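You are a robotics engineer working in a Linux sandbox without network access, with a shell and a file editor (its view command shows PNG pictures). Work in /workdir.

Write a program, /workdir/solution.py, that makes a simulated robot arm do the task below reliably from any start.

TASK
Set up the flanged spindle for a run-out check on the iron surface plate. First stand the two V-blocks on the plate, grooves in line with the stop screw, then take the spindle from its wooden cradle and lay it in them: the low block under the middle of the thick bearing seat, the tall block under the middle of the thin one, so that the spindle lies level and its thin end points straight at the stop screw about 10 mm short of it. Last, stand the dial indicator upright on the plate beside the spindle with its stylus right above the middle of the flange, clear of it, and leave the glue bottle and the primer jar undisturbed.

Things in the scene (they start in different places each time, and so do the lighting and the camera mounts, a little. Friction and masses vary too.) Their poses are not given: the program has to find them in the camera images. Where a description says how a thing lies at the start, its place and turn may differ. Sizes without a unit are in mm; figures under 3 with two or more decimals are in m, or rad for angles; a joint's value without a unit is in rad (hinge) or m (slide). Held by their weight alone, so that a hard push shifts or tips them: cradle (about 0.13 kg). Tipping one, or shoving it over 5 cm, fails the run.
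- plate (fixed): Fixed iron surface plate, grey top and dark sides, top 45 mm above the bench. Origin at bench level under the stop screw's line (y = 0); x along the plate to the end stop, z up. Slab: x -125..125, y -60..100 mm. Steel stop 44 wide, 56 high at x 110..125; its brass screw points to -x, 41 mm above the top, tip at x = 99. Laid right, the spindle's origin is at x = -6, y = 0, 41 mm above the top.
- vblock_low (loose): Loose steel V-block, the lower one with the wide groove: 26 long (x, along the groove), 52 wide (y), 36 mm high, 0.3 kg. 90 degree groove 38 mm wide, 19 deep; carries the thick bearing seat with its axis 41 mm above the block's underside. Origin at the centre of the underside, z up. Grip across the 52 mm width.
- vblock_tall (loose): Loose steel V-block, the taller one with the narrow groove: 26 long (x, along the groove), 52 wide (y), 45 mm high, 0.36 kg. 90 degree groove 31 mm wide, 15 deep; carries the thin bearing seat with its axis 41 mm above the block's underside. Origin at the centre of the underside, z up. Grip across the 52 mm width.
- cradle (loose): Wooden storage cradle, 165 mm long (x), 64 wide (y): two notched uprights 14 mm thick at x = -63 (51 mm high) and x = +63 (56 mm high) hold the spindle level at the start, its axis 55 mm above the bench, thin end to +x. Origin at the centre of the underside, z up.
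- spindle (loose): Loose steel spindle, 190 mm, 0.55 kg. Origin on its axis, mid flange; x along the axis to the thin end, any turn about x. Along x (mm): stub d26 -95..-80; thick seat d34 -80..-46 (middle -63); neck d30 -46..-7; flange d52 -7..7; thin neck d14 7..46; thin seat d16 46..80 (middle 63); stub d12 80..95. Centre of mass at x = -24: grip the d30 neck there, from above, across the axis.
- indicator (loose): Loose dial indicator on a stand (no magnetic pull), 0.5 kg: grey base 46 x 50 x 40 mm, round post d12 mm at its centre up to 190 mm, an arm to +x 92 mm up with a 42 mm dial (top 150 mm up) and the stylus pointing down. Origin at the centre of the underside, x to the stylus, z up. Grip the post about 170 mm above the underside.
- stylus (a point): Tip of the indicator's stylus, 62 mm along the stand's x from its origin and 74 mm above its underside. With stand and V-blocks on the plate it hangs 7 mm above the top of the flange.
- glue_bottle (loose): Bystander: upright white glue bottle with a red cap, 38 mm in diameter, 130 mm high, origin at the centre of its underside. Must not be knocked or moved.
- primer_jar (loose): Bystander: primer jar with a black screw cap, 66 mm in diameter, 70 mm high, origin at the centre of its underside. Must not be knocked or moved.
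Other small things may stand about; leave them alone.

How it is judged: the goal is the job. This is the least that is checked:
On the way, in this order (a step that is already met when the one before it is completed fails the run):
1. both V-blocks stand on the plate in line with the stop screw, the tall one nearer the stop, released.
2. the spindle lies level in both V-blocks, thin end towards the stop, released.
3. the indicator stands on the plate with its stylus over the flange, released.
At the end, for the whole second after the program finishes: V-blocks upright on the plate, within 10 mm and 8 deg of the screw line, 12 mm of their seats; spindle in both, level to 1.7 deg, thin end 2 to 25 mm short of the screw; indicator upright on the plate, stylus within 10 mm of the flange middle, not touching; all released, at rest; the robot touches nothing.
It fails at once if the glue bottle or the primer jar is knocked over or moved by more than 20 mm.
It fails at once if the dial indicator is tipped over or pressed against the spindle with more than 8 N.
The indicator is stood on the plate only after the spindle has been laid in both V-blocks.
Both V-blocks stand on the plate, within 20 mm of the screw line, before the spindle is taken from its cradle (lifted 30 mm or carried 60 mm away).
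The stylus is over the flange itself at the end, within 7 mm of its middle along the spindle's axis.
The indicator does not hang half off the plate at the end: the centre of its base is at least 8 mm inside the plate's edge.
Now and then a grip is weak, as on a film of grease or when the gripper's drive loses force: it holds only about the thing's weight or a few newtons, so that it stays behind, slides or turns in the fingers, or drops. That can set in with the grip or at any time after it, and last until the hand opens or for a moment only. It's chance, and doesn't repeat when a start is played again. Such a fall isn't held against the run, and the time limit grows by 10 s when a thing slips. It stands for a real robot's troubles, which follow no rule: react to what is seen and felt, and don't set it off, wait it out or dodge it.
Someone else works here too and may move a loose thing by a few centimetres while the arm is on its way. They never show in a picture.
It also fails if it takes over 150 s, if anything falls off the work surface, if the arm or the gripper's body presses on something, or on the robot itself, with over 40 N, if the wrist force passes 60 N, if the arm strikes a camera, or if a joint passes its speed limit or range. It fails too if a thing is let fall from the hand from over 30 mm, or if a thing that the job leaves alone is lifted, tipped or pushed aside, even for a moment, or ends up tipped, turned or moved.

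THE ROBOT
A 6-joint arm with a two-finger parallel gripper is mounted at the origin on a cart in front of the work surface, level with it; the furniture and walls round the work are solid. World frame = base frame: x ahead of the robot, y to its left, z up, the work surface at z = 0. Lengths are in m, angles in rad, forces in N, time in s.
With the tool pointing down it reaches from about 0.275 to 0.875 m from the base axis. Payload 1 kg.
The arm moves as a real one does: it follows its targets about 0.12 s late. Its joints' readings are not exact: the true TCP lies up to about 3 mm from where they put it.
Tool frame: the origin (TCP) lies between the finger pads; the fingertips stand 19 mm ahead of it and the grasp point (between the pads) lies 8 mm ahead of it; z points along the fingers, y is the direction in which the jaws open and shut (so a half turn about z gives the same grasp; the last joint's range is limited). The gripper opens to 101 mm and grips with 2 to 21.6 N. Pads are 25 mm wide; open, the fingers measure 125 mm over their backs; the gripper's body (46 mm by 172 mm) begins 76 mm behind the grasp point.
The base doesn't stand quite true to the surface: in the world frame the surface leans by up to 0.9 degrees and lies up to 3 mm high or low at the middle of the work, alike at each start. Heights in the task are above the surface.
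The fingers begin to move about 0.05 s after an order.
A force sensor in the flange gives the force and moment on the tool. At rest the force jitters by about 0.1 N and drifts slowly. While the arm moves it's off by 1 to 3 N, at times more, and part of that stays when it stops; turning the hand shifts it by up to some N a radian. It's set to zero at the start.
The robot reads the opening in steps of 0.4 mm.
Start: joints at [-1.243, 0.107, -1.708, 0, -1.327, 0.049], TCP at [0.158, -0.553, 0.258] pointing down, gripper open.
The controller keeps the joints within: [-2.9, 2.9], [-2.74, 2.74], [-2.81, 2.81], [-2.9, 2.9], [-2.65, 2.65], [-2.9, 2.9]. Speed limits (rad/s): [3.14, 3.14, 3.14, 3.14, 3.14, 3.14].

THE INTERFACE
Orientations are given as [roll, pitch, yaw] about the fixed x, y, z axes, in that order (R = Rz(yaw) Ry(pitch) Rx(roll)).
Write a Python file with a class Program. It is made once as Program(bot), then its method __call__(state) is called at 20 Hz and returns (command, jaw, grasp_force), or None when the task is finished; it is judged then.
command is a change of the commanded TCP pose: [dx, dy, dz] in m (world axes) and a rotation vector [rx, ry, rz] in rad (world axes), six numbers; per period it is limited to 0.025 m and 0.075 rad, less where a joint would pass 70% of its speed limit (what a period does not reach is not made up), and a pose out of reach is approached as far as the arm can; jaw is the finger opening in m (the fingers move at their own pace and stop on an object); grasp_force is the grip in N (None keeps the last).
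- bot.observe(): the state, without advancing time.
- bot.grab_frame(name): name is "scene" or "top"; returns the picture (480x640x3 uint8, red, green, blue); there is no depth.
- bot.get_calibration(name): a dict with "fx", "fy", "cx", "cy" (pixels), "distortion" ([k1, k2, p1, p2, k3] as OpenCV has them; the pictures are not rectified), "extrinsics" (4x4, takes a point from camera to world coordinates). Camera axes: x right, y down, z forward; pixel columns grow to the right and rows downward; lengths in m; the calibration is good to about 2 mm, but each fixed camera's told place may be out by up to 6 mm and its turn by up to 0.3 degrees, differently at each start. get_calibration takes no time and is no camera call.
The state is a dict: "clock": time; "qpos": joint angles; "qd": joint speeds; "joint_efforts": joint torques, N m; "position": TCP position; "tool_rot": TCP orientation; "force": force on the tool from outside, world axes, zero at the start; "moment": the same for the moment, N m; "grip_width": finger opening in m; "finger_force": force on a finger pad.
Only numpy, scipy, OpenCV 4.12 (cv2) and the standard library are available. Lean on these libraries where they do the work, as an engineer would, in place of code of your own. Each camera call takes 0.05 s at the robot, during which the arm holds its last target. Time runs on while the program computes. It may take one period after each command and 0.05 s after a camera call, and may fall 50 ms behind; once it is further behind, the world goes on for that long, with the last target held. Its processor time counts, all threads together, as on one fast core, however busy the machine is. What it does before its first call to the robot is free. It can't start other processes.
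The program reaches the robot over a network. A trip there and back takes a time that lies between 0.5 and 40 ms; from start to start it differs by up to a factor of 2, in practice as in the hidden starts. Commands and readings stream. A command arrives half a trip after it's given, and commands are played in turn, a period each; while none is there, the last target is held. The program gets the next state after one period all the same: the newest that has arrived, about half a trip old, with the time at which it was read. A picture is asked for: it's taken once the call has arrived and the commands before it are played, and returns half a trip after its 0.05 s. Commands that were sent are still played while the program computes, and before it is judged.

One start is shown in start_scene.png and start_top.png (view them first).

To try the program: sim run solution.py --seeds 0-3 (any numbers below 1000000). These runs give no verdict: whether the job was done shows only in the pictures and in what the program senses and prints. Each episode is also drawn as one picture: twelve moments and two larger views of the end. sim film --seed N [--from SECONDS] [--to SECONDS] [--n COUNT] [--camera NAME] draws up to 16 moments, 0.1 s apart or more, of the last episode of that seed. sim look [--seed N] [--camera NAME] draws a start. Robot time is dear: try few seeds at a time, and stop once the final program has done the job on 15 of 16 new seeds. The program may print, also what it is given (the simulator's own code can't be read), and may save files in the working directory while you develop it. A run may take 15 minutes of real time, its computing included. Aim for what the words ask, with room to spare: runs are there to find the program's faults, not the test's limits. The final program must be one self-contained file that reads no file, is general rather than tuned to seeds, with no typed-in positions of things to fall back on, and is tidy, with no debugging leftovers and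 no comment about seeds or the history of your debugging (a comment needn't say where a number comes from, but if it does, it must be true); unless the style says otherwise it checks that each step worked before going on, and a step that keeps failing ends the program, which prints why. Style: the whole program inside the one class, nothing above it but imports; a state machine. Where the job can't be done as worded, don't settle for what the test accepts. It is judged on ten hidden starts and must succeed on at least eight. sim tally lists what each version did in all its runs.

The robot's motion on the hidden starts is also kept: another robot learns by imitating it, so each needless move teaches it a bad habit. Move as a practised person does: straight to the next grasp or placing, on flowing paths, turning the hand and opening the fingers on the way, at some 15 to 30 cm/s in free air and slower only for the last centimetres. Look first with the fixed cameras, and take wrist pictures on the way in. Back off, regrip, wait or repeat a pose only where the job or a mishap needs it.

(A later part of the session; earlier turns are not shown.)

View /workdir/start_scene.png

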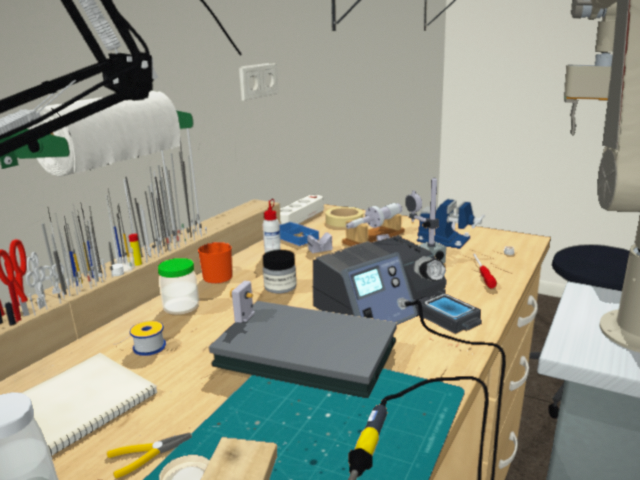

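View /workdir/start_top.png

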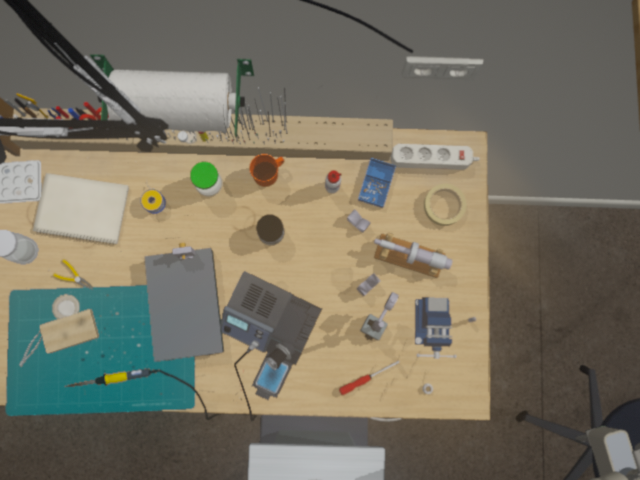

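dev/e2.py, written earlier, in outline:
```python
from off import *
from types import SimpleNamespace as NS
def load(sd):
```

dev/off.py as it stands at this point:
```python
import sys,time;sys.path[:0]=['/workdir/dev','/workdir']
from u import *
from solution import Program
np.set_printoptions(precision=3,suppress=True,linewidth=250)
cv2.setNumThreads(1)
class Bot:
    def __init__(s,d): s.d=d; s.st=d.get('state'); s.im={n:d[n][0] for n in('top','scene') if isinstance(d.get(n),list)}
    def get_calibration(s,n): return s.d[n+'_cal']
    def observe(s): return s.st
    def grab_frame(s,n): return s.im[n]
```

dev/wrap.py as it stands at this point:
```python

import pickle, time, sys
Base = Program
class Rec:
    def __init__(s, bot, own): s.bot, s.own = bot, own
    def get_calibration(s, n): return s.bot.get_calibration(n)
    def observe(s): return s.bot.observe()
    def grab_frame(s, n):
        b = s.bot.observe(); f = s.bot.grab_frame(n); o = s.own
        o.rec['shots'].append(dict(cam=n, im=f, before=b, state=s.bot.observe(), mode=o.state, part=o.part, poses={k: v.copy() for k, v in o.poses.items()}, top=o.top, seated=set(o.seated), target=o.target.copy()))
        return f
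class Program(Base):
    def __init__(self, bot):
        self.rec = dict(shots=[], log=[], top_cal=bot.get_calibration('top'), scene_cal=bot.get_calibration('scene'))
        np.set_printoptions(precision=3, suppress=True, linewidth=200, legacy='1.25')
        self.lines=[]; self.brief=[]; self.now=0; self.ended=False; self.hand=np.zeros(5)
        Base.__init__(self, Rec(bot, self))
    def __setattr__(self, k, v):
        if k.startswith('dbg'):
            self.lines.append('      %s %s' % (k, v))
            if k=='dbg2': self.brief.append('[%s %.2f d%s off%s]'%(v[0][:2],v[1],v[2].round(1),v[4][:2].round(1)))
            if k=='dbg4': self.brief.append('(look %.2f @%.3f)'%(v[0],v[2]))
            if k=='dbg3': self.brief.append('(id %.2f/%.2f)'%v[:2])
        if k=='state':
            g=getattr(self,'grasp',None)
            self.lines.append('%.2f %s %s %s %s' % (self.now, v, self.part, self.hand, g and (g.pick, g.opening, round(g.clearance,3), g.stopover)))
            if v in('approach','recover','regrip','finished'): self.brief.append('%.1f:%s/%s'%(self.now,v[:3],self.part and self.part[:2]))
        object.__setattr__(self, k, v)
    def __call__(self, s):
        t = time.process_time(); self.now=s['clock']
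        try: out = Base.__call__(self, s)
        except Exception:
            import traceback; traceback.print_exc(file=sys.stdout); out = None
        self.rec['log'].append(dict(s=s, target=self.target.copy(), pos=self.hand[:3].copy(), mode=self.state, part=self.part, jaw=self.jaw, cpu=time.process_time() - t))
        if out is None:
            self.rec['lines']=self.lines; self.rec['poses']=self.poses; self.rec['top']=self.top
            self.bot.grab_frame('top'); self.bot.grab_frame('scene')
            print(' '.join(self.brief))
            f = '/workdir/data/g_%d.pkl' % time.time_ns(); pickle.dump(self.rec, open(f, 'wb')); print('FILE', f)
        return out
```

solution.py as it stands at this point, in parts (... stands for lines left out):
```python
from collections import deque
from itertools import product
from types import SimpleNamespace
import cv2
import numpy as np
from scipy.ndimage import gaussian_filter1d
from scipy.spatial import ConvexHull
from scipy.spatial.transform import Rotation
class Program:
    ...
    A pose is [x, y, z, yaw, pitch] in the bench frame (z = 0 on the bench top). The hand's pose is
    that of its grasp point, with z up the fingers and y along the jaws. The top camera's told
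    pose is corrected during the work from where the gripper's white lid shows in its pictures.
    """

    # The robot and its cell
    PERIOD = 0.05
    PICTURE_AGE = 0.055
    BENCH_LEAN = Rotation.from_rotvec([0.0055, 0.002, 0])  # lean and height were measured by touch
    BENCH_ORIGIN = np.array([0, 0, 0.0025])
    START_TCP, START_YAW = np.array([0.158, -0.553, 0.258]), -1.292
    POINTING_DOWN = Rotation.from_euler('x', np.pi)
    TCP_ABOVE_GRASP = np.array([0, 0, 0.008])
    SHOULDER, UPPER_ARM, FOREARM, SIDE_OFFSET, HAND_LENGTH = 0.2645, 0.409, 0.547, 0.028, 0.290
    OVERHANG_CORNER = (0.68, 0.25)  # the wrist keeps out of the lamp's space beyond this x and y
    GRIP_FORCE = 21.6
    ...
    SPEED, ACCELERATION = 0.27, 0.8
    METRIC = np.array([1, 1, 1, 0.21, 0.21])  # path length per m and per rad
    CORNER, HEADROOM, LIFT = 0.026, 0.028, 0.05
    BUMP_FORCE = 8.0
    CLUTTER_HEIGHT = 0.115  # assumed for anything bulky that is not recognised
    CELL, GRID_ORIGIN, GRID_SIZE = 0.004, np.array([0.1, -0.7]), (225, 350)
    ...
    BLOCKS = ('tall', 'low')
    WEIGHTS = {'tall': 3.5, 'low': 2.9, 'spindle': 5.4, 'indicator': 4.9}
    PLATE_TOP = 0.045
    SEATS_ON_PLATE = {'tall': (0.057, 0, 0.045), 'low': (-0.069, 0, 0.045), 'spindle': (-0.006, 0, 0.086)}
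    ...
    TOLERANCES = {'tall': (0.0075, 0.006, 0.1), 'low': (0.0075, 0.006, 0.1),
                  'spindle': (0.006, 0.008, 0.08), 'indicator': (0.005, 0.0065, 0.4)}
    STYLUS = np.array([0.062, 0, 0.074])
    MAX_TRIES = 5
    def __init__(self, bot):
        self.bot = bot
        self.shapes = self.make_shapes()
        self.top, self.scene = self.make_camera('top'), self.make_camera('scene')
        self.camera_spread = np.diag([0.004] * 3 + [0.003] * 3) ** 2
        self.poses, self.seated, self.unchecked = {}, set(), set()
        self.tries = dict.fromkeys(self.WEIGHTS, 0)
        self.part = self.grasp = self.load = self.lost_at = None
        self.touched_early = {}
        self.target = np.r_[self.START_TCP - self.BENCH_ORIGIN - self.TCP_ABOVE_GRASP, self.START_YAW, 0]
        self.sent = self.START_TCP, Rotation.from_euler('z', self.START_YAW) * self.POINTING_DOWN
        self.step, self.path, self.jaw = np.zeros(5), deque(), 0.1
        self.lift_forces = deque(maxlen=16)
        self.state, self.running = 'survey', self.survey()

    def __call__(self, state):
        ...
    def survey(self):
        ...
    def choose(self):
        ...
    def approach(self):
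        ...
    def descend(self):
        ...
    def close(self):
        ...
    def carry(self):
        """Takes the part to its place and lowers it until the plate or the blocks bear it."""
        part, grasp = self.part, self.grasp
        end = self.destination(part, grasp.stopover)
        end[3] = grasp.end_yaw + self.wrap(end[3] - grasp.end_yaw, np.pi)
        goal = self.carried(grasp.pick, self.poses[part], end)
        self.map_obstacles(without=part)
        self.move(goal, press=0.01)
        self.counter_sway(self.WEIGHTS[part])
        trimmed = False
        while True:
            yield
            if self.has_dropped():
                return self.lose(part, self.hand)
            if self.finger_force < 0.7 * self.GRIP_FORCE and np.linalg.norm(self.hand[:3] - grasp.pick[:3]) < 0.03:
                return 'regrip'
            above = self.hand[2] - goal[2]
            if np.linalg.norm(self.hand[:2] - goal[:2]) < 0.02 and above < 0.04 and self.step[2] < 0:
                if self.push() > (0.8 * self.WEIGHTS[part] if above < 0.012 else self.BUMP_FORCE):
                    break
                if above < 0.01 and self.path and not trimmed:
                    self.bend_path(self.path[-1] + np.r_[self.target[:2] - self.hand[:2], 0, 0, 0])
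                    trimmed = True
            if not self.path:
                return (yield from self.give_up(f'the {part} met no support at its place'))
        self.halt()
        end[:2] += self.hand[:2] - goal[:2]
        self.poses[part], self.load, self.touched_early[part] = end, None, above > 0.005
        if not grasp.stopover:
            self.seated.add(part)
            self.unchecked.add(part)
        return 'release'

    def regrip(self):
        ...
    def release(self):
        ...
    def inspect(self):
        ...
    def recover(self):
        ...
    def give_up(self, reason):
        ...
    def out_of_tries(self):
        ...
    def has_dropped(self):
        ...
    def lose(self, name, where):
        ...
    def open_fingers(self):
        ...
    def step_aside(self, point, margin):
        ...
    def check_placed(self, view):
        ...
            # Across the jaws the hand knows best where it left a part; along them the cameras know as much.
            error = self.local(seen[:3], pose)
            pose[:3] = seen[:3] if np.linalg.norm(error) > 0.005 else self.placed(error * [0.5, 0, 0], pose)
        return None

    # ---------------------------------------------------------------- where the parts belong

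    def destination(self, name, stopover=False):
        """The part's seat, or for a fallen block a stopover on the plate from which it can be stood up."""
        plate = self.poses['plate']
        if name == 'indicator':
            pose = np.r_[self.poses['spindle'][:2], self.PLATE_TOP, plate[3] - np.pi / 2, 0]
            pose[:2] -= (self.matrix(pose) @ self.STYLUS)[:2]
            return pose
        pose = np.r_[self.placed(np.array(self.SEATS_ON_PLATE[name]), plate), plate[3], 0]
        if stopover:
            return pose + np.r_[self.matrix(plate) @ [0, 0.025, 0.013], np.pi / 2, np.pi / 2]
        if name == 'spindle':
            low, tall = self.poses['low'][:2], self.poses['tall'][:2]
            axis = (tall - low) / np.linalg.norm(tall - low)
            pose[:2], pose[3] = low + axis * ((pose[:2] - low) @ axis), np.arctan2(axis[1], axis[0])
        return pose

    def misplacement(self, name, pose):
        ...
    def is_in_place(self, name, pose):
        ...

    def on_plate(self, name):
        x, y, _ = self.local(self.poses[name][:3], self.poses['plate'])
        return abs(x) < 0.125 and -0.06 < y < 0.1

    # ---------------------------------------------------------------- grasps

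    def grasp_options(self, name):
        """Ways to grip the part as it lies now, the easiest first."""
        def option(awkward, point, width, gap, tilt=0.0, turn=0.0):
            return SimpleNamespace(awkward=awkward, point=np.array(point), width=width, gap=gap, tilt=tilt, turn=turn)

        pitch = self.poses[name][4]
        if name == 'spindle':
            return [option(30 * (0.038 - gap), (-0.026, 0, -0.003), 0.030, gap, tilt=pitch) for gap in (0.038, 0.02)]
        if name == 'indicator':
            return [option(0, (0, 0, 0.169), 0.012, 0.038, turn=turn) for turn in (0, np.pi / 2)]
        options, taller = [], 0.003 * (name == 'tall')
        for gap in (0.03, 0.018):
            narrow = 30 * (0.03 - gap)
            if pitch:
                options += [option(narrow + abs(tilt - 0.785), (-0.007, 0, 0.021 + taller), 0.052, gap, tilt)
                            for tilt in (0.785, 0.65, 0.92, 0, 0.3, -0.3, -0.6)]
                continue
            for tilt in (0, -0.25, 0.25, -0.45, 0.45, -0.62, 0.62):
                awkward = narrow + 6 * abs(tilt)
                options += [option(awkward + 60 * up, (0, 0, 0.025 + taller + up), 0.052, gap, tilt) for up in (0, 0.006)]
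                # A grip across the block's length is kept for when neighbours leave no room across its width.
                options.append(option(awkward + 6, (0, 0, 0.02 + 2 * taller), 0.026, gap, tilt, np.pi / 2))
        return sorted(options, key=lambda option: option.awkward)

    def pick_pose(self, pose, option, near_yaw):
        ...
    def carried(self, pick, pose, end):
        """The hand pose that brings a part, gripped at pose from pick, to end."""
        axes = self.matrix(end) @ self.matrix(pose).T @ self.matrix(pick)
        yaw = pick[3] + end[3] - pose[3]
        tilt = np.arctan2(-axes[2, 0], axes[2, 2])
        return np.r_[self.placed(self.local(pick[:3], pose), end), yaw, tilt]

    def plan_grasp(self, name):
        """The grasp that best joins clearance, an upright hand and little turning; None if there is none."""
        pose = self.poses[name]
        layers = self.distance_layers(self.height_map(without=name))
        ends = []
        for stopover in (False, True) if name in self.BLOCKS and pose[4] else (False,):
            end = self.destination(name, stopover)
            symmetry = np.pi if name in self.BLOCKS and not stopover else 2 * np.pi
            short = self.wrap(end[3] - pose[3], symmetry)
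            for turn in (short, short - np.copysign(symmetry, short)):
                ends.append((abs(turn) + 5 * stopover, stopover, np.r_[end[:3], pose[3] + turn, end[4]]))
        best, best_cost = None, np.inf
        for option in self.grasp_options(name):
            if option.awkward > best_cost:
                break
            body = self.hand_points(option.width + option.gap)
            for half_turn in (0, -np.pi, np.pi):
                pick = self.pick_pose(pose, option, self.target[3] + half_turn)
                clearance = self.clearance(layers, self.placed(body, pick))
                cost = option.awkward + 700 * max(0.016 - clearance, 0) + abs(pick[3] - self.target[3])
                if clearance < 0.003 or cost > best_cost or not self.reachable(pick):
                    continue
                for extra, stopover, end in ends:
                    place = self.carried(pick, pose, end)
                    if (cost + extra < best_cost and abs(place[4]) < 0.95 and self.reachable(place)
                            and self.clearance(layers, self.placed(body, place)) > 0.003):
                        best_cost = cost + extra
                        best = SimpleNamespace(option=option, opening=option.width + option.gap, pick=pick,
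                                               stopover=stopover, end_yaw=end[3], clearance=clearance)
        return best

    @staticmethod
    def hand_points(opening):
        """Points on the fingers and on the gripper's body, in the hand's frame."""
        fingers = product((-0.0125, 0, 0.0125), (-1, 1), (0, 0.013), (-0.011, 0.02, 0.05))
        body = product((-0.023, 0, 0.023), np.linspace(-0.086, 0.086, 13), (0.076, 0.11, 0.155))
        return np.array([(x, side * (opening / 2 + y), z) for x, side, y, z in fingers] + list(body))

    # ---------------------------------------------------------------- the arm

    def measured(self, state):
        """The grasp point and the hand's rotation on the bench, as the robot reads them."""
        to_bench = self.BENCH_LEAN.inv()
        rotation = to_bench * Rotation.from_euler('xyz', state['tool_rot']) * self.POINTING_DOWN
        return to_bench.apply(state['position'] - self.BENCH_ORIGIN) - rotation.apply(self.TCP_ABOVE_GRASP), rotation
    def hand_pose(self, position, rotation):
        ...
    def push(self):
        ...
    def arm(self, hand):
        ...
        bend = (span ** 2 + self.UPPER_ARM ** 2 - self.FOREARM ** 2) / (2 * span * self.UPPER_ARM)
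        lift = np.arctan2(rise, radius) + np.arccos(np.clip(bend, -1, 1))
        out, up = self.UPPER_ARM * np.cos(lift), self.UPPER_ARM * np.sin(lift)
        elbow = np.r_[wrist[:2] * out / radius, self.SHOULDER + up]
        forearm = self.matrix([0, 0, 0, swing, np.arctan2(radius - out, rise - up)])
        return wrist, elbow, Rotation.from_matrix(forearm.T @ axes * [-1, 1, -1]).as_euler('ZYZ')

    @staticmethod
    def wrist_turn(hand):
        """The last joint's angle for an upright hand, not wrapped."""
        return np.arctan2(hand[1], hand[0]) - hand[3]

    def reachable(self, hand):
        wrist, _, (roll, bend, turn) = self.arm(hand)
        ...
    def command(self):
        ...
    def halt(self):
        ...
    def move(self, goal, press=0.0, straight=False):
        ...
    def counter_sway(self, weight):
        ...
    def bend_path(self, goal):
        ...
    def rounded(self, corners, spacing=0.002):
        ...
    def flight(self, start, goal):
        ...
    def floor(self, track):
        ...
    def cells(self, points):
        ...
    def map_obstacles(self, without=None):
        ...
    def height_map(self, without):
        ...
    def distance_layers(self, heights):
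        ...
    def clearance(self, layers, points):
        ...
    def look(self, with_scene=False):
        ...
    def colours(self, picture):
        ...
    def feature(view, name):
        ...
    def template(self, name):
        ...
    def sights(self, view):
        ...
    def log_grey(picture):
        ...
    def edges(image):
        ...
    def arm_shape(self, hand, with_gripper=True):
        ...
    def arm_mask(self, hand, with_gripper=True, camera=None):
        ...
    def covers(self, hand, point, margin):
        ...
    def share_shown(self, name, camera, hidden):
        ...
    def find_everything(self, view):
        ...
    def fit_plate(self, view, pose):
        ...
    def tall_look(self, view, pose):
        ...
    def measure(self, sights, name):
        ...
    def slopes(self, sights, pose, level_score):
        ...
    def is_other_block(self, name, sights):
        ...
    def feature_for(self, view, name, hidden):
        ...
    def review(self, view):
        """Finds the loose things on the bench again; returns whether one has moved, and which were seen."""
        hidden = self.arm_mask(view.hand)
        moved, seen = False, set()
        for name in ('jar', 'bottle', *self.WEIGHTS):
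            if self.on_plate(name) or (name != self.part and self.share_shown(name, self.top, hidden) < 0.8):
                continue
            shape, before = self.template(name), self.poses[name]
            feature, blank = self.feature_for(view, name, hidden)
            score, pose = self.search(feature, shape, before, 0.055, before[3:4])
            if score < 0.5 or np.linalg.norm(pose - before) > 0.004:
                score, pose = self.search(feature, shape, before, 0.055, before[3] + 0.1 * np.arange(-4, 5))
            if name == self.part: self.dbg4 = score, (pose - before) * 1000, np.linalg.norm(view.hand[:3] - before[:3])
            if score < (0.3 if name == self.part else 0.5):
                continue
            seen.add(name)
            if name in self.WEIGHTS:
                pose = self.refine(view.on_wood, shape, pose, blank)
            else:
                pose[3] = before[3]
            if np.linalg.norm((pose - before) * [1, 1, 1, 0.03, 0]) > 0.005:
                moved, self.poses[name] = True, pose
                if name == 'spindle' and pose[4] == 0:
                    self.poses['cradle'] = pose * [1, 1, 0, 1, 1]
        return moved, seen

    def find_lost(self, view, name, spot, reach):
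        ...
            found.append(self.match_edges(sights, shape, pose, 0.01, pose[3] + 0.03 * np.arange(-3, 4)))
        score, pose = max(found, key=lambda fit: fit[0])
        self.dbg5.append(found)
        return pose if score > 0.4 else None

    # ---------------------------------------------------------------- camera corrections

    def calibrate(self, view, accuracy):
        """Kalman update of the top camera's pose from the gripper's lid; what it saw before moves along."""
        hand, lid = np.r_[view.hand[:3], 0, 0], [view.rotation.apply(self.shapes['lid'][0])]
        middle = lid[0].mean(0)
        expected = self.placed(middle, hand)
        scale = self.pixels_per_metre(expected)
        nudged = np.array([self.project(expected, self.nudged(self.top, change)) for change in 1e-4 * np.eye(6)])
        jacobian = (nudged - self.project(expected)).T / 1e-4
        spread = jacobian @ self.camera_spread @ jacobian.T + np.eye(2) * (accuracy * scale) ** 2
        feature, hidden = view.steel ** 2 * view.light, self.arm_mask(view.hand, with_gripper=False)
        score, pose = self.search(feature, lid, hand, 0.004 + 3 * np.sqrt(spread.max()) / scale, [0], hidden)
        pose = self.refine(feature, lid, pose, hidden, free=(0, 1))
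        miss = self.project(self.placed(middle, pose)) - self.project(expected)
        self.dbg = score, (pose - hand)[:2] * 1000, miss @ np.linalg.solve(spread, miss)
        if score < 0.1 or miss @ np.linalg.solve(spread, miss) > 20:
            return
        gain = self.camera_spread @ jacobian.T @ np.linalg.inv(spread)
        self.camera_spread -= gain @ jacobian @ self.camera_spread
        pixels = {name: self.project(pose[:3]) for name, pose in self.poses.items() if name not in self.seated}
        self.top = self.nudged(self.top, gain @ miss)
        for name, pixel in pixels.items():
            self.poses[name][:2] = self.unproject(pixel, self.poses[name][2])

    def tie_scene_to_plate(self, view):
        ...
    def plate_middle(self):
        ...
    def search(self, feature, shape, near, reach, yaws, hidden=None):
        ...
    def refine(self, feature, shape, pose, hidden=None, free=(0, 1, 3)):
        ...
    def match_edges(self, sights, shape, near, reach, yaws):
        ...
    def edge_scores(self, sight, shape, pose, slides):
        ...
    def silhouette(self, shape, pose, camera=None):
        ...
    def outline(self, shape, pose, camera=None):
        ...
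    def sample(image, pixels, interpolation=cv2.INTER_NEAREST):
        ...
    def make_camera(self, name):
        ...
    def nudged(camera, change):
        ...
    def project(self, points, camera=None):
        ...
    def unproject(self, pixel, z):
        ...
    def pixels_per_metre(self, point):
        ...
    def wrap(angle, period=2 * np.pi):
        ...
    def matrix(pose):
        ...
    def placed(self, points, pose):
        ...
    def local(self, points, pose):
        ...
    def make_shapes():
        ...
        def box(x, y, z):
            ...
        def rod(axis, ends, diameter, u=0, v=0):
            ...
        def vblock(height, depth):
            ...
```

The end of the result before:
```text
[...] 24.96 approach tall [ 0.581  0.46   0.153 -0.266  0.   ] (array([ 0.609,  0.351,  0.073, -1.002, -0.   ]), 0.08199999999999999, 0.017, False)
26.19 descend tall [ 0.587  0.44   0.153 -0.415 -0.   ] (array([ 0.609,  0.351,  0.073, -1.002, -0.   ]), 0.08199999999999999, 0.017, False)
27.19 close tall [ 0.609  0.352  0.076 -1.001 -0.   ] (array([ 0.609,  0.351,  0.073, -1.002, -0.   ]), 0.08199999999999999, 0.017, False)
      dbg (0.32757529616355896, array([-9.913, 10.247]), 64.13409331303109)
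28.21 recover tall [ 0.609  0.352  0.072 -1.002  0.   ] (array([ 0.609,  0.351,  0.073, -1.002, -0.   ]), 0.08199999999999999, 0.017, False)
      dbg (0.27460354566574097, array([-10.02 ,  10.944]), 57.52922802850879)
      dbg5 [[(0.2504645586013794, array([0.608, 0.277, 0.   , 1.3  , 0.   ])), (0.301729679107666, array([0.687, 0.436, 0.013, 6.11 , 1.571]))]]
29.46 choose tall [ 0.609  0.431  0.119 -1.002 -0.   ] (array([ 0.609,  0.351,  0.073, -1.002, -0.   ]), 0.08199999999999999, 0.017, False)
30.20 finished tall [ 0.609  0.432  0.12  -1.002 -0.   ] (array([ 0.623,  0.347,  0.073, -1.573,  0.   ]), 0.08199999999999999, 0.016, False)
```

```bash
cd /workdir/dev && cat > e8.py <<'E'
from e2 import *
for sd in sys.argv[1:]:
    d,p,sh,view=load(sd)
    p.top=d['top'];p.poses=d['poses'];p.target=d['log'][-1]['target'];p.map_obstacles()
    pose=p.poses['low'];print(sd,pose)
    layers=p.distance_layers(p.height_map('low'));end=p.destination('low');short=p.wrap(end[3]-pose[3],np.pi)
    for o in p.grasp_options('low')[:3]:
      body=p.hand_points(o.width+o.gap)
      for h in (0,-np.pi,np.pi):
        pk=p.pick_pose(pose,o,p.target[3]+h);print('  tilt %.2f cl %.1f'%(o.tilt,1e3*p.clearance(layers,p.placed(body,pk))),pk,p.reachable(pk),p.arm(pk)[2],np.hypot(*p.arm(pk)[0][:2]))
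        for t in (short,short-np.copysign(np.pi,short)):
            pl=p.carried(pk,pose,np.r_[end[:3],pose[3]+t,0]);print('        ',pl,p.reachable(pl),p.arm(pl)[2],np.hypot(*p.arm(pl)[0][:2]).round(2),round(1e3*p.clearance(layers,p.placed(body,pl)),1))
E
python3 e8.py 19 20; cat > e9.py <<'E'
from e2 import *
import cv2
ims=[]
for a in sys.argv[1:]:
    sd,t=a.split('@');d,p,sh,view=load(sd)
    i=min((k for k,s in enumerate(sh[:-2]) if s['cam']=='top'),key=lambda k:abs(sh[k]['state']['clock']-float(t)))
    s=sh[i];p.poses=s['poses'];p.top=sh[0]['top'];v=view(i)
    hand,lid=np.r_[v.hand[:3],0,0],[v.rotation.apply(p.shapes['lid'][0])]
    c=p.project(v.hand[:3]+[0,0,.1]).astype(int);k=5;R=60
    def crop(im): return cv2.resize(im[c[1]-R:c[1]+R,c[0]-R:c[0]+R],None,fx=k,fy=k,interpolation=cv2.INTER_CUBIC)
    im=crop(v.picture);f=crop(np.dstack([(v.steel**2*v.light*150).clip(0,255).astype(np.uint8)]*3))
    for m,col in((p.silhouette(lid,hand),(255,0,0)),(p.arm_mask(v.hand),(0,255,0)),(p.arm_mask(v.hand,False),(0,255,255)),(p.silhouette(p.shapes[s['part']],p.poses[s['part']]),(255,0,255))):
        cs,_=cv2.findContours((crop(m*255)>127).astype(np.uint8),cv2.RETR_LIST,cv2.CHAIN_APPROX_NONE);cv2.drawContours(f,cs,-1,col,1)
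    ims.append(np.vstack([im,f]))
cv2.imwrite('/workdir/pics/a.png',np.hstack(ims)[...,::-1])
E
python3 e9.py 21@4.1 21@8.9 19@3.9
```

View /workdir/pics/a.png

```text
19 [0.445 0.391 0.058 1.322 1.571]
  tilt 0.79 cl 0.0 [ 0.451  0.412  0.065 -1.819 -0.785] False [-0.289  1.805  2.78 ] 0.7895102047041701
         [ 0.431  0.367  0.066 -3.39   0.786] False [-1.054  0.923 -1.034] 0.48 0.0
         [ 0.445  0.364  0.066 -0.249  0.786] True [0.498 1.606 0.594] 0.72 4.4
  tilt 0.79 cl 0.0 [ 0.451  0.412  0.065 -4.961  0.785] False [-0.289  1.805 -0.362] 0.7895102047041701
         [ 0.431  0.367  0.066 -6.532 -0.786] False [-1.054  0.923  2.108] 0.48 0.0
         [ 0.445  0.364  0.066 -3.39  -0.786] False [ 0.498  1.606 -2.548] 0.72 4.4
  tilt 0.79 cl 0.0 [0.451 0.412 0.065 1.322 0.785] True [-0.289  1.805 -0.362] 0.7895102047041701
         [ 0.431  0.367  0.066 -0.249 -0.786] True [-1.054  0.923  2.108] 0.48 0.0
         [ 0.445  0.364  0.066  2.893 -0.786] True [ 0.498  1.606 -2.548] 0.72 4.4
  tilt 0.65 cl 0.0 [ 0.451  0.412  0.065 -1.819 -0.65 ] False [-0.25   1.672  2.775] 0.7629297534938062
         [ 0.431  0.367  0.066 -3.39   0.921] False [-1.2    1.006 -0.867] 0.47 0.0
         [ 0.445  0.364  0.066 -0.249  0.921] True [0.557 1.715 0.575] 0.74 4.4
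  tilt 0.65 cl 0.0 [ 0.451  0.412  0.065 -4.961  0.65 ] False [-0.25   1.672 -0.366] 0.7629297534938061
         [ 0.431  0.367  0.066 -6.532 -0.921] False [-1.2    1.006  2.275] 0.47 0.0
         [ 0.445  0.364  0.066 -3.39  -0.921] False [ 0.557  1.715 -2.566] 0.74 4.4
  tilt 0.65 cl 0.0 [0.451 0.412 0.065 1.322 0.65 ] True [-0.25   1.672 -0.366] 0.7629297534938062
         [ 0.431  0.367  0.066 -0.249 -0.921] True [-1.2    1.006  2.275] 0.47 0.0
         [ 0.445  0.364  0.066  2.893 -0.921] True [ 0.557  1.715 -2.566] 0.74 4.4
  tilt 0.92 cl 0.0 [ 0.451  0.412  0.065 -1.819 -0.92 ] False [-0.33   1.935  2.776] 0.8128902556945411
         [ 0.431  0.367  0.066 -3.39   0.651] False [-0.881  0.862 -1.225] 0.49 0.0
         [ 0.445  0.364  0.066 -0.249  0.651] True [0.437 1.496 0.622] 0.69 4.7
  tilt 0.92 cl 0.0 [ 0.451  0.412  0.065 -4.961  0.92 ] False [-0.33   1.935 -0.366] 0.812890255694541
         [ 0.431  0.367  0.066 -6.532 -0.651] False [-0.881  0.862  1.916] 0.49 0.0
         [ 0.445  0.364  0.066 -3.39  -0.651] False [ 0.437  1.496 -2.52 ] 0.69 4.7
  tilt 0.92 cl 0.0 [0.451 0.412 0.065 1.322 0.92 ] False [-0.33   1.935 -0.366] 0.8128902556945411
         [ 0.431  0.367  0.066 -0.249 -0.651] True [-0.881  0.862  1.916] 0.49 0.0
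         [ 0.445  0.364  0.066  2.893 -0.651] True [ 0.437  1.496 -2.52 ] 0.69 4.7
20 [0.427 0.344 0.058 7.851 1.571]
  tilt 0.79 cl 0.0 [0.427 0.365 0.065 1.568 0.785] True [-0.413  1.652 -0.488] 0.7123601603475751
         [ 0.433  0.317  0.066  3.139 -0.786] False [ 0.35   1.684 -2.729] 0.71 4.4
         [ 0.419  0.317  0.066 -0.003 -0.786] True [-1.224  0.713  2.02 ] 0.38 0.0
  tilt 0.79 cl 0.0 [ 0.427  0.365  0.065 -1.574 -0.785] True [-0.413  1.652  2.654] 0.7123601603475751
         [ 0.433  0.317  0.066 -0.003  0.786] True [0.35  1.684 0.412] 0.71 4.4
         [ 0.419  0.317  0.066 -3.144  0.786] False [-1.224  0.713 -1.122] 0.38 0.0
  tilt 0.79 cl 0.0 [ 0.427  0.365  0.065  4.71  -0.785] False [-0.413  1.652  2.654] 0.7123601603475751
         [0.433 0.317 0.066 6.28  0.786] False [0.35  1.684 0.412] 0.71 4.4
         [0.419 0.317 0.066 3.139 0.786] True [-1.224  0.713 -1.122] 0.38 0.0
  tilt 0.65 cl 0.0 [0.427 0.365 0.065 1.568 0.65 ] True [-0.363  1.536 -0.509] 0.6889661716673671
         [ 0.433  0.317  0.066  3.139 -0.921] False [ 0.392  1.802 -2.738] 0.74 4.4
         [ 0.419  0.317  0.066 -0.003 -0.921] False [-1.435  0.806  2.267] 0.37 0.0
  tilt 0.65 cl 0.0 [ 0.427  0.365  0.065 -1.574 -0.65 ] True [-0.363  1.536  2.632] 0.6889661716673671
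         [ 0.433  0.317  0.066 -0.003  0.921] True [0.392 1.802 0.404] 0.74 4.4
         [ 0.419  0.317  0.066 -3.144  0.921] False [-1.435  0.806 -0.874] 0.37 0.0
  tilt 0.65 cl 0.0 [ 0.427  0.365  0.065  4.71  -0.65 ] False [-0.363  1.536  2.632] 0.6889661716673671
         [0.433 0.317 0.066 6.28  0.921] False [0.392 1.802 0.404] 0.74 4.4
         [0.419 0.317 0.066 3.139 0.921] False [-1.435  0.806 -0.874] 0.37 0.0
  tilt 0.92 cl 0.0 [0.427 0.365 0.065 1.568 0.92 ] True [-0.462  1.765 -0.475] 0.7331525392920017
         [ 0.433  0.317  0.066  3.139 -0.651] False [ 0.308  1.563 -2.713] 0.69 4.7
         [ 0.419  0.317  0.066 -0.003 -0.651] True [-0.969  0.662  1.736] 0.4 0.0
  tilt 0.92 cl 0.0 [ 0.427  0.365  0.065 -1.574 -0.92 ] True [-0.462  1.765  2.666] 0.7331525392920017
         [ 0.433  0.317  0.066 -0.003  0.651] True [0.308 1.563 0.428] 0.69 4.7
         [ 0.419  0.317  0.066 -3.144  0.651] False [-0.969  0.662 -1.406] 0.4 0.0
  tilt 0.92 cl 0.0 [ 0.427  0.365  0.065  4.71  -0.92 ] False [-0.462  1.765  2.666] 0.7331525392920017
         [0.433 0.317 0.066 6.28  0.651] False [0.308 1.563 0.428] 0.69 4.7
         [0.419 0.317 0.066 3.139 0.651] True [-0.969  0.662 -1.406] 0.4 0.0
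```

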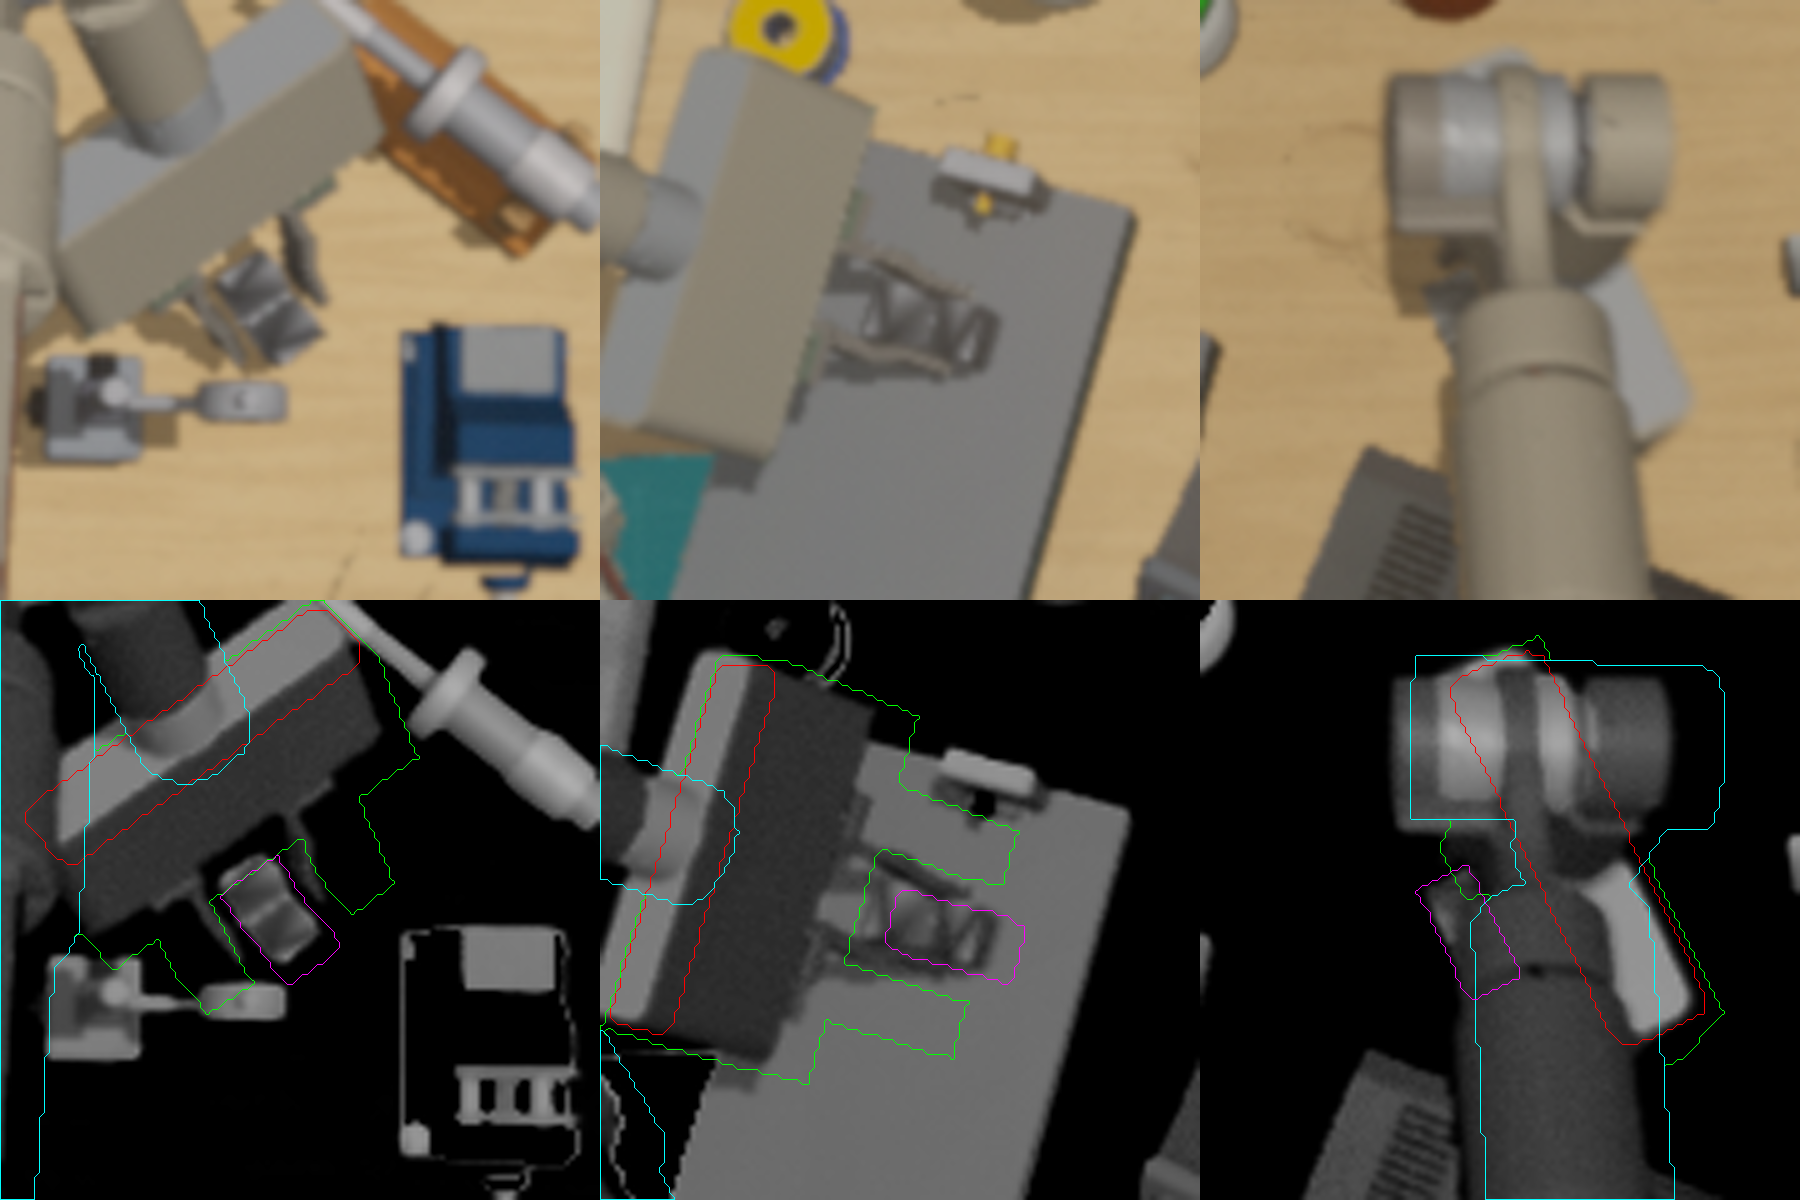

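```bash
cd /workdir/dev && cat > e10.py <<'E'
from e2 import *
import cv2
from scipy.optimize import least_squares
def meas(p,v,kind):
    hand,lid=np.r_[v.hand[:3],0,0],[v.rotation.apply(p.shapes['lid'][0])]
    f,hid=v.steel**2*v.light,p.arm_mask(v.hand,with_gripper=False)
    sc,pose=p.search(f,lid,hand,.016,[0],hid)
    if kind:
        m=(p.silhouette(lid,pose)&~hid)>0
        if kind==1:
            lv=np.percentile(f[m],70);f=lv-np.abs(f-lv)
        elif kind==2:
            lv=np.percentile(f[m],70);f=np.maximum(np.minimum(f,lv-3*(f-lv)),0)
        elif kind==3:
            lv=np.percentile(f[m],70);f=np.minimum(f,lv)
        elif kind==4:
            lv=np.percentile(f[m],70);f=lv*np.exp(-np.abs(f/lv-1)/.3)
        sc,pose=p.search(f,lid,hand,.016,[0],hid)
    pose=p.refine(f,lid,pose,hid,free=(0,1))
    mid=lid[0].mean(0)
    return sc,hand[:3]+mid,p.project(pose[:3]+mid)
K=range(5);R={k:[] for k in K};tags=[]
for sd in sys.argv[1:]:
    d,p,sh,view=load(sd);top=p.top;M={k:[] for k in K};acc=[]
    for i,s in enumerate(sh[:-2]):
        if s['cam']!='top' or s['mode'] in('survey','inspect'):continue
        v=view(i);acc.append(.0025 if s['mode']=='approach' else .001);tags.append((sd,s['mode'],s['part'],round(s['state']['clock'],1)))
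        for k in K:M[k].append(meas(p,v,k))
    P=np.array([m[1] for m in M[0]]);U=np.median([[m[2] for m in M[k]] for k in K],0);S=np.array([p.pixels_per_metre(q) for q in P]);acc=np.array(acc)
    sig=np.r_[[.004]*3,[.003]*3]
    x=least_squares(lambda x:np.r_[((p.project(P,p.nudged(top,x*sig))-U)/(S*acc)[:,None]).ravel(),x*.5],np.zeros(6),loss='soft_l1').x
    for k in K:R[k]+=list((np.array([m[2] for m in M[k]])-p.project(P,p.nudged(top,x*sig)))/S[:,None]*1e3)
E_=np.array([np.linalg.norm(R[k],axis=1) for k in K]);mv=np.array([t[1]=='approach' for t in tags])
for k in K:print(k,'rest',np.percentile(E_[k][~mv],[50,90,97,100]).round(1),'moving',np.percentile(E_[k][mv],[50,90,97,100]).round(1))
for j,t in enumerate(tags):
    if E_[:,j].max()>(6 if mv[j] else 3):print(t,E_[:,j].round(1))
E
python3 e10.py 2 3 7 8 9 10 12 13 14 15 16 19 20 21
```

```bash
cd /workdir/dev && cat > e11.py <<'E'
from off import *
from collections import Counter
C=Counter()
cands=[(x,y,t) for x,y in((-.025,.05),(-.04,.06),(-.01,.03),(-.03,0.0)) for t in(0,.5,-.5,np.pi)]
for s in range(0,40):
    p=Program(Bot(L(s)));v=p.look(True);p.find_everything(v);p.map_obstacles();base={k:x.copy() for k,x in p.poses.items()};pl=p.poses['plate']
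    for c in cands:
        for name,other in(('tall',None),('tall','low'),('low','tall')):
            p.poses={k:x.copy() for k,x in base.items()}
            if other:p.poses[other]=p.destination(other)
            p.poses[name]=np.r_[p.placed(np.array([c[0],c[1],.058]),pl),pl[3]+c[2],np.pi/2];p.target=np.r_[p.poses[name][:3],p.wrap(pl[3]),0]
            old=p.destination;p.destination=lambda n,st=False:old(n)+(5 if st else 0)
            g=p.plan_grasp(name);del p.destination
            C[c,name,other]+=g is not None
for c in cands:print(c,[C[c,n,o] for n,o in(('tall',None),('tall','low'),('low','tall'))])
E
time python3 e11.py
```

```text
0 rest [ 0.6  1.6  4.5 10.3] moving [1.4 3.  3.2 3.3]
1 rest [ 0.6  1.6  3.5 10.9] moving [1.4 3.  3.2 3.3]
2 rest [0.6 1.6 2.9 8.4] moving [1.4 3.  3.2 3.3]
3 rest [ 0.6  1.6  3.5 10.7] moving [1.4 3.  3.2 3.3]
4 rest [ 1.3  2.2  2.6 24.3] moving [1.7 3.6 4.2 4.6]
('12', 'release', 'low', 18.9) [4.4 4.4 4.4 4.4 1.1]
('13', 'release', 'low', 15.3) [5.1 5.1 5.1 5.1 1.7]
('14', 'close', 'spindle', 21.7) [3.7 0.5 2.6 1.6 0.5]
('21', 'close', 'tall', 4.1) [10.3 10.9  1.8 10.7  1.3]
('21', 'close', 'tall', 4.8) [ 9.8 10.3  1.6 10.1  2.3]
('21', 'close', 'low', 11.8) [ 2.6  1.7  8.4  0.9 23.6]
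('21', 'close', 'low', 19.2) [ 4.7  3.1  3.1  3.1 24.3]
```

```text
(-0.025, 0.05, 0) [1, 1, 9]
(-0.025, 0.05, 0.5) [1, 1, 1]
(-0.025, 0.05, -0.5) [30, 30, 29]
(-0.025, 0.05, 3.141592653589793) [0, 0, 0]
(-0.04, 0.06, 0) [3, 3, 15]
(-0.04, 0.06, 0.5) [0, 0, 0]
(-0.04, 0.06, -0.5) [26, 1, 32]
(-0.04, 0.06, 3.141592653589793) [0, 0, 0]
(-0.01, 0.03, 0) [1, 1, 5]
(-0.01, 0.03, 0.5) [1, 1, 0]
(-0.01, 0.03, -0.5) [30, 30, 34]
(-0.01, 0.03, 3.141592653589793) [26, 0, 33]
(-0.03, 0.0, 0) [3, 3, 10]
(-0.03, 0.0, 0.5) [5, 5, 9]
(-0.03, 0.0, -0.5) [13, 13, 8]
(-0.03, 0.0, 3.141592653589793) [22, 22, 26]

real	0m55.576s
user	0m55.623s
sys	0m0.267s
```

```bash
cd /workdir && python3 - <<'E'
s=open('solution.py').read()
def rep(a,b):
    global s
    assert s.count(a)==1,a
    s=s.replace(a,b)
# stopover planning
a=s.index("    def plan_grasp(self, name):");b=s.index("    @staticmethod\n    def hand_points")
s=s[:a]+'''    def plan_grasp(self, name):
        """A grasp that takes the part to its seat, or a fallen block to where it can be stood up; None if there is none."""
        pose, seat, plate = self.poses[name], self.destination(name), self.poses['plate']
        layers = self.distance_layers(self.height_map(without=name))
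        grasp = self.best_grasp(name, pose, seat, layers)
        if grasp or name not in self.BLOCKS or not pose[4]:
            return grasp
        for turn in self.STOPOVER_TURNS:
            stopover = np.r_[self.placed(self.STOPOVER, plate), plate[3] + turn, np.pi / 2]
            grasp = self.best_grasp(name, stopover, seat, layers) and self.best_grasp(name, pose, stopover, layers)
            if grasp:
                grasp.stopover = stopover
                return grasp
        return None

    def best_grasp(self, name, pose, end, layers):
        """Of the grasps that take the part from pose to end, the one that best joins clearance, an upright hand and little turning."""
        symmetry = np.pi if name in self.BLOCKS and not end[4] else 2 * np.pi
        short = self.wrap(end[3] - pose[3], symmetry)
        best, best_cost = None, np.inf
        for option in self.grasp_options(name, pose[4]):
            if option.awkward > best_cost:
                break
            body = self.hand_points(option.width + option.gap)
            for half_turn in (0, -np.pi, np.pi):
                pick = self.pick_pose(pose, option, self.target[3] + half_turn)
                clearance = self.clearance(layers, self.placed(body, pick))
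                cost = option.awkward + 700 * max(0.016 - clearance, 0) + abs(pick[3] - self.target[3])
                if clearance < 0.003 or cost > best_cost or not self.reachable(pick):
                    continue
                for turn in (short, short - np.copysign(symmetry, short)):
                    place = self.carried(pick, pose, np.r_[end[:3], pose[3] + turn, end[4]])
                    if (cost + abs(turn) < best_cost and abs(place[4]) < 0.95 and self.reachable(place)
                            and self.clearance(layers, self.placed(body, place)) > 0.003):
                        best_cost = cost + abs(turn)
                        best = SimpleNamespace(option=option, opening=option.width + option.gap, pick=pick,
                                               end_yaw=pose[3] + turn, stopover=None, clearance=clearance)
        return best

'''+s[b:]
rep('''    def grasp_options(self, name):
        """Ways to grip the part as it lies now, the easiest first."""''','''    def grasp_options(self, name, pitch):
        """Ways to grip the part when it lies at this pitch, the easiest first."""''')
rep("        pitch = self.poses[name][4]\n","")
rep('''    def destination(self, name, stopover=False):
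        """The part's seat, or for a fallen block a stopover on the plate from which it can be stood up."""
''','''    def destination(self, name):
        """The pose in which the part belongs, given the parts that are on the plate before it."""
''')
rep('''        if stopover:
            return pose + np.r_[self.matrix(plate) @ [0, 0.025, 0.013], np.pi / 2, np.pi / 2]
''','')
rep("        end = self.destination(part, grasp.stopover)\n","        end = self.destination(part) if grasp.stopover is None else grasp.stopover\n")
rep("        if not grasp.stopover:\n","        if grasp.stopover is None:\n")
rep("    STYLUS = ","    # where on the plate a fallen block may be laid, and how turned, to be gripped anew and stood up\n    STOPOVER, STOPOVER_TURNS = np.array([-0.005, 0.03, 0.058]), (-0.5, -0.9, np.pi, -2.6, 2.6, 0)\n    STYLUS = ")
# calibration
a=s.index("    def calibrate(self");b=s.index("        gain = self.camera_spread")
s=s[:a]+'''    def find_lid(self, view):
        """Where the middle of the gripper's lid is, and its pixel as found by brightness and by likeness to the lid."""
        hand, lid = np.r_[view.hand[:3], 0, 0], [view.rotation.apply(self.shapes['lid'][0])]
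        middle, hidden = lid[0].mean(0), self.arm_mask(view.hand, with_gripper=False)

        def fit(feature):
            score, pose = self.search(feature, lid, hand, 0.024, [0], hidden)
            return score, self.refine(feature, lid, pose, hidden, free=(0, 1))

        bright = view.steel ** 2 * view.light
        score, first = fit(bright)
        if score < 0.1:
            return None
        level = np.percentile(bright[self.silhouette(lid, first) > hidden], 70)
        _, second = fit(np.exp(-np.abs(bright / float(level) - 1) / 0.3))
        return hand[:3] + middle, self.project(first[:3] + middle), self.project(second[:3] + middle)

    def calibrate(self, view, accuracy):
        """Kalman update of the top camera's pose from the gripper's lid; what it saw before moves along."""
        found = self.find_lid(view)
        if not found:
            return
        lid, pixel, second_opinion = found
        miss, doubt = pixel - self.project(lid), second_opinion - pixel
        nudged = np.array([self.project(lid, self.nudged(self.top, change)) for change in 1e-4 * np.eye(6)])
        jacobian = (nudged - self.project(lid)).T / 1e-4
        noise = np.eye(2) * (accuracy * self.pixels_per_metre(lid)) ** 2 + np.outer(doubt, doubt)
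        spread = jacobian @ self.camera_spread @ jacobian.T + noise
        self.dbg = (miss / self.pixels_per_metre(lid) * 1000, doubt / self.pixels_per_metre(lid) * 1000, miss @ np.linalg.solve(spread, miss))
        if miss @ np.linalg.solve(spread, miss) > 16:  # this sighting or an earlier one is wrong: trust both less
            self.camera_spread = self.camera_spread + self.CAMERA_SPREAD / 4
            return
'''+s[b:]
rep("        self.camera_spread -= gain @ jacobian @ self.camera_spread","        self.camera_spread = self.camera_spread - gain @ jacobian @ self.camera_spread")
rep("        self.camera_spread = np.diag([0.004] * 3 + [0.003] * 3) ** 2","        self.camera_spread = self.CAMERA_SPREAD")
rep("    PICTURE_AGE = 0.055\n","    PICTURE_AGE = 0.055\n    CAMERA_SPREAD = np.diag([0.004] * 3 + [0.003] * 3) ** 2  # covariance of the top camera's told place and turn\n")
# last look
rep("""            if self.on_plate(name) or (name != self.part and self.share_shown(name, self.top, hidden) < 0.8):
                continue
""","""            shown = self.share_shown(name, self.top, hidden)
            if self.on_plate(name) or (name != self.part and shown < 0.8):
                continue
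""")
rep("score < (0.3 if name == self.part else 0.5)","score < (0.12 + 0.2 * shown if name == self.part else 0.5)")
rep("np.linalg.norm(view.hand[:3] - before[:3])\n","np.linalg.norm(view.hand[:3] - before[:3]), shown\n")
open('solution.py','w').write(s)
E
sed -i "s/'(look %.2f @%.3f)'%(v\[0\],v\[2\])/'(look %.2f s%.1f @%.3f)'%(v[0],v[3],v[2])/" dev/wrap.py
cd dev; cat > e11.py <<'E'
from off import *
from collections import Counter
C=Counter()
for s in range(0,40):
    p=Program(Bot(L(s)));v=p.look(True);p.find_everything(v);p.map_obstacles();base={k:x.copy() for k,x in p.poses.items()};pl=p.poses['plate']
    for name,other in(('tall',None),('tall','low'),('low','tall')):
        p.poses={k:x.copy() for k,x in base.items()}
        if other:p.poses[other]=p.destination(other)
        layers=p.distance_layers(p.height_map(name));ok=[]
        for t in p.STOPOVER_TURNS:
            q=np.r_[p.placed(p.STOPOVER,pl),pl[3]+t,np.pi/2];p.target=np.r_[q[:3],p.wrap(pl[3]),0]
            ok.append(p.best_grasp(name,q,p.destination(name),layers) is not None);C[name,other,round(t,1)]+=ok[-1]
        C[name,other,'any']+=any(ok)
print(C)
E
python3 e11.py; cat > e12.py <<'E'
from e2 import *
for sd in sys.argv[1:]:
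    d,p,sh,view=load(sd);out=[];T=[]
    for i,s in enumerate(sh[:-2]):
        if s['cam']!='top' or s['mode'] in('survey','inspect'):continue
        v=view(i);t=time.process_time();p.dbg=(np.zeros(2),np.zeros(2),-1);p.calibrate(v,.0025 if s['mode']=='approach' else .001);T.append(time.process_time()-t)
        out.append('%s%.1f/%.0f(%.0f)'%(s['mode'][0],np.linalg.norm(p.dbg[0]),np.linalg.norm(p.dbg[1]),p.dbg[2]))
    print(sd,' '.join(out),'%.0f ms'%(1e3*np.mean(T)))
E
python3 e12.py 2 3 7 8 9 10 12 13 14 15 16 19 20 21
```

```text
Counter({('low', 'tall', 'any'): 35, ('low', 'tall', -0.5): 34, ('low', 'tall', 3.1): 33, ('tall', None, -0.5): 30, ('tall', None, 'any'): 30, ('tall', 'low', -0.5): 30, ('tall', 'low', 'any'): 30, ('tall', None, 3.1): 26, ('tall', 'low', 3.1): 26, ('low', 'tall', 0): 3, ('tall', None, 2.6): 2, ('low', 'tall', 2.6): 2, ('tall', None, -0.9): 1, ('tall', None, 0): 1, ('tall', 'low', -0.9): 1, ('tall', 'low', 0): 1, ('tall', None, -2.6): 0, ('tall', 'low', -2.6): 0, ('tall', 'low', 2.6): 0, ('low', 'tall', -0.9): 0, ('low', 'tall', -2.6): 0})
2 a4.2/1(0) c3.2/2(1) r0.9/2(0) a1.4/2(0) c0.4/1(0) r1.7/2(1) a1.2/2(0) c1.1/2(0) r0.5/1(0) a1.3/1(0) c0.3/2(0) r0.8/2(0) 7 ms
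3 a4.4/1(1) c0.8/1(0) r1.2/1(0) a1.0/1(0) c0.9/1(0) r1.3/2(0) a1.9/2(0) c2.9/2(2) r0.7/1(0) a1.4/1(0) c0.7/2(0) r0.5/1(0) 7 ms
7 a1.6/3(0) c1.1/2(0) r1.9/1(1) a0.9/1(0) c0.5/1(0) r0.3/2(0) a4.1/3(1) c2.3/2(2) r0.9/1(0) a0.8/2(0) c0.4/1(0) r1.0/1(1) 7 ms
8 a3.5/2(0) c1.3/1(0) r1.3/2(0) a2.1/2(0) c0.3/1(0) r0.6/2(0) a1.9/2(0) c0.4/1(0) r0.4/1(0) a1.1/1(0) c0.3/2(0) r0.5/1(0) a2.6/2(1) c0.6/2(0) r0.4/1(0) a1.0/1(0) c0.4/1(0) r1.0/1(0) 8 ms
9 a7.8/1(2) c1.1/1(0) r1.2/1(0) a0.7/2(0) c0.4/1(0) r0.6/1(0) a1.0/2(0) c0.7/1(0) r0.7/2(0) a0.5/2(0) c0.4/1(0) r0.5/1(0) c0.6/2(0) r1.0/2(1) 8 ms
10 a3.0/1(0) c0.9/2(0) r0.5/1(0) a1.9/1(1) c1.1/2(1) r1.0/1(0) a1.8/1(0) c1.7/1(1) r0.3/1(0) a0.8/1(0) c1.3/2(0) r0.2/1(0) 8 ms
12 a6.6/0(1) c0.2/0(0) r1.0/1(0) a2.2/2(0) c0.8/2(0) r1.7/2(1) a2.5/2(1) c1.7/2(1) r2.0/1(2) a2.0/2(0) c0.9/2(0) r0.6/1(0) a1.5/1(0) c0.9/1(0) r0.3/1(0) 8 ms
13 a7.4/2(1) c1.3/2(0) r2.8/1(2) a0.8/2(0) c0.3/2(0) r5.4/3(4) 8 ms
14 a6.2/2(1) c1.8/2(0) r2.2/2(1) a2.3/1(1) c1.5/2(0) r1.3/2(0) a2.1/2(0) c0.6/2(0) r1.6/2(2) a1.6/2(0) c2.1/2(1) r1.3/2(1) a1.0/2(0) c1.8/3(1) r1.1/1(1) 8 ms
15 a3.3/1(0) c2.1/1(1) r1.6/1(1) a2.8/1(1) c1.5/1(1) r1.2/1(1) 8 ms
16 a4.0/2(0) c1.9/2(0) r1.7/2(1) a1.3/2(0) c0.1/2(0) r1.2/2(1) 8 ms
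19 a5.3/2(1) r4.2/1(2) a2.6/2(1) c0.1/2(0) c0.1/2(0) r0.5/1(0) a4.0/1(2) c1.1/1(1) r0.3/1(0) a3.8/1(2) c1.2/1(1) r1.3/1(1) c0.2/1(0) r0.2/1(0) c0.2/1(0) r0.1/1(0) c0.1/1(0) r0.0/1(0) 8 ms
20 a4.7/1(1) c1.3/2(0) c0.5/2(0) r0.8/1(0) a3.0/2(1) c1.7/2(1) r0.6/1(0) a1.1/1(0) c0.9/2(0) r2.1/1(2) c1.7/1(2) r1.2/1(1) c0.9/1(0) r0.9/1(0) c0.7/1(0) r0.6/1(0) 8 ms
21 a9.0/1(2) c11.7/12(1) c10.3/12(1) r5.8/0(4) a1.1/1(0) c2.2/11(1) c2.2/1(1) r1.9/1(1) a2.4/2(1) c0.0/0(0) c1.5/1(1) r0.8/1(0) c1.0/1(1) r0.9/1(0) 8 ms
```

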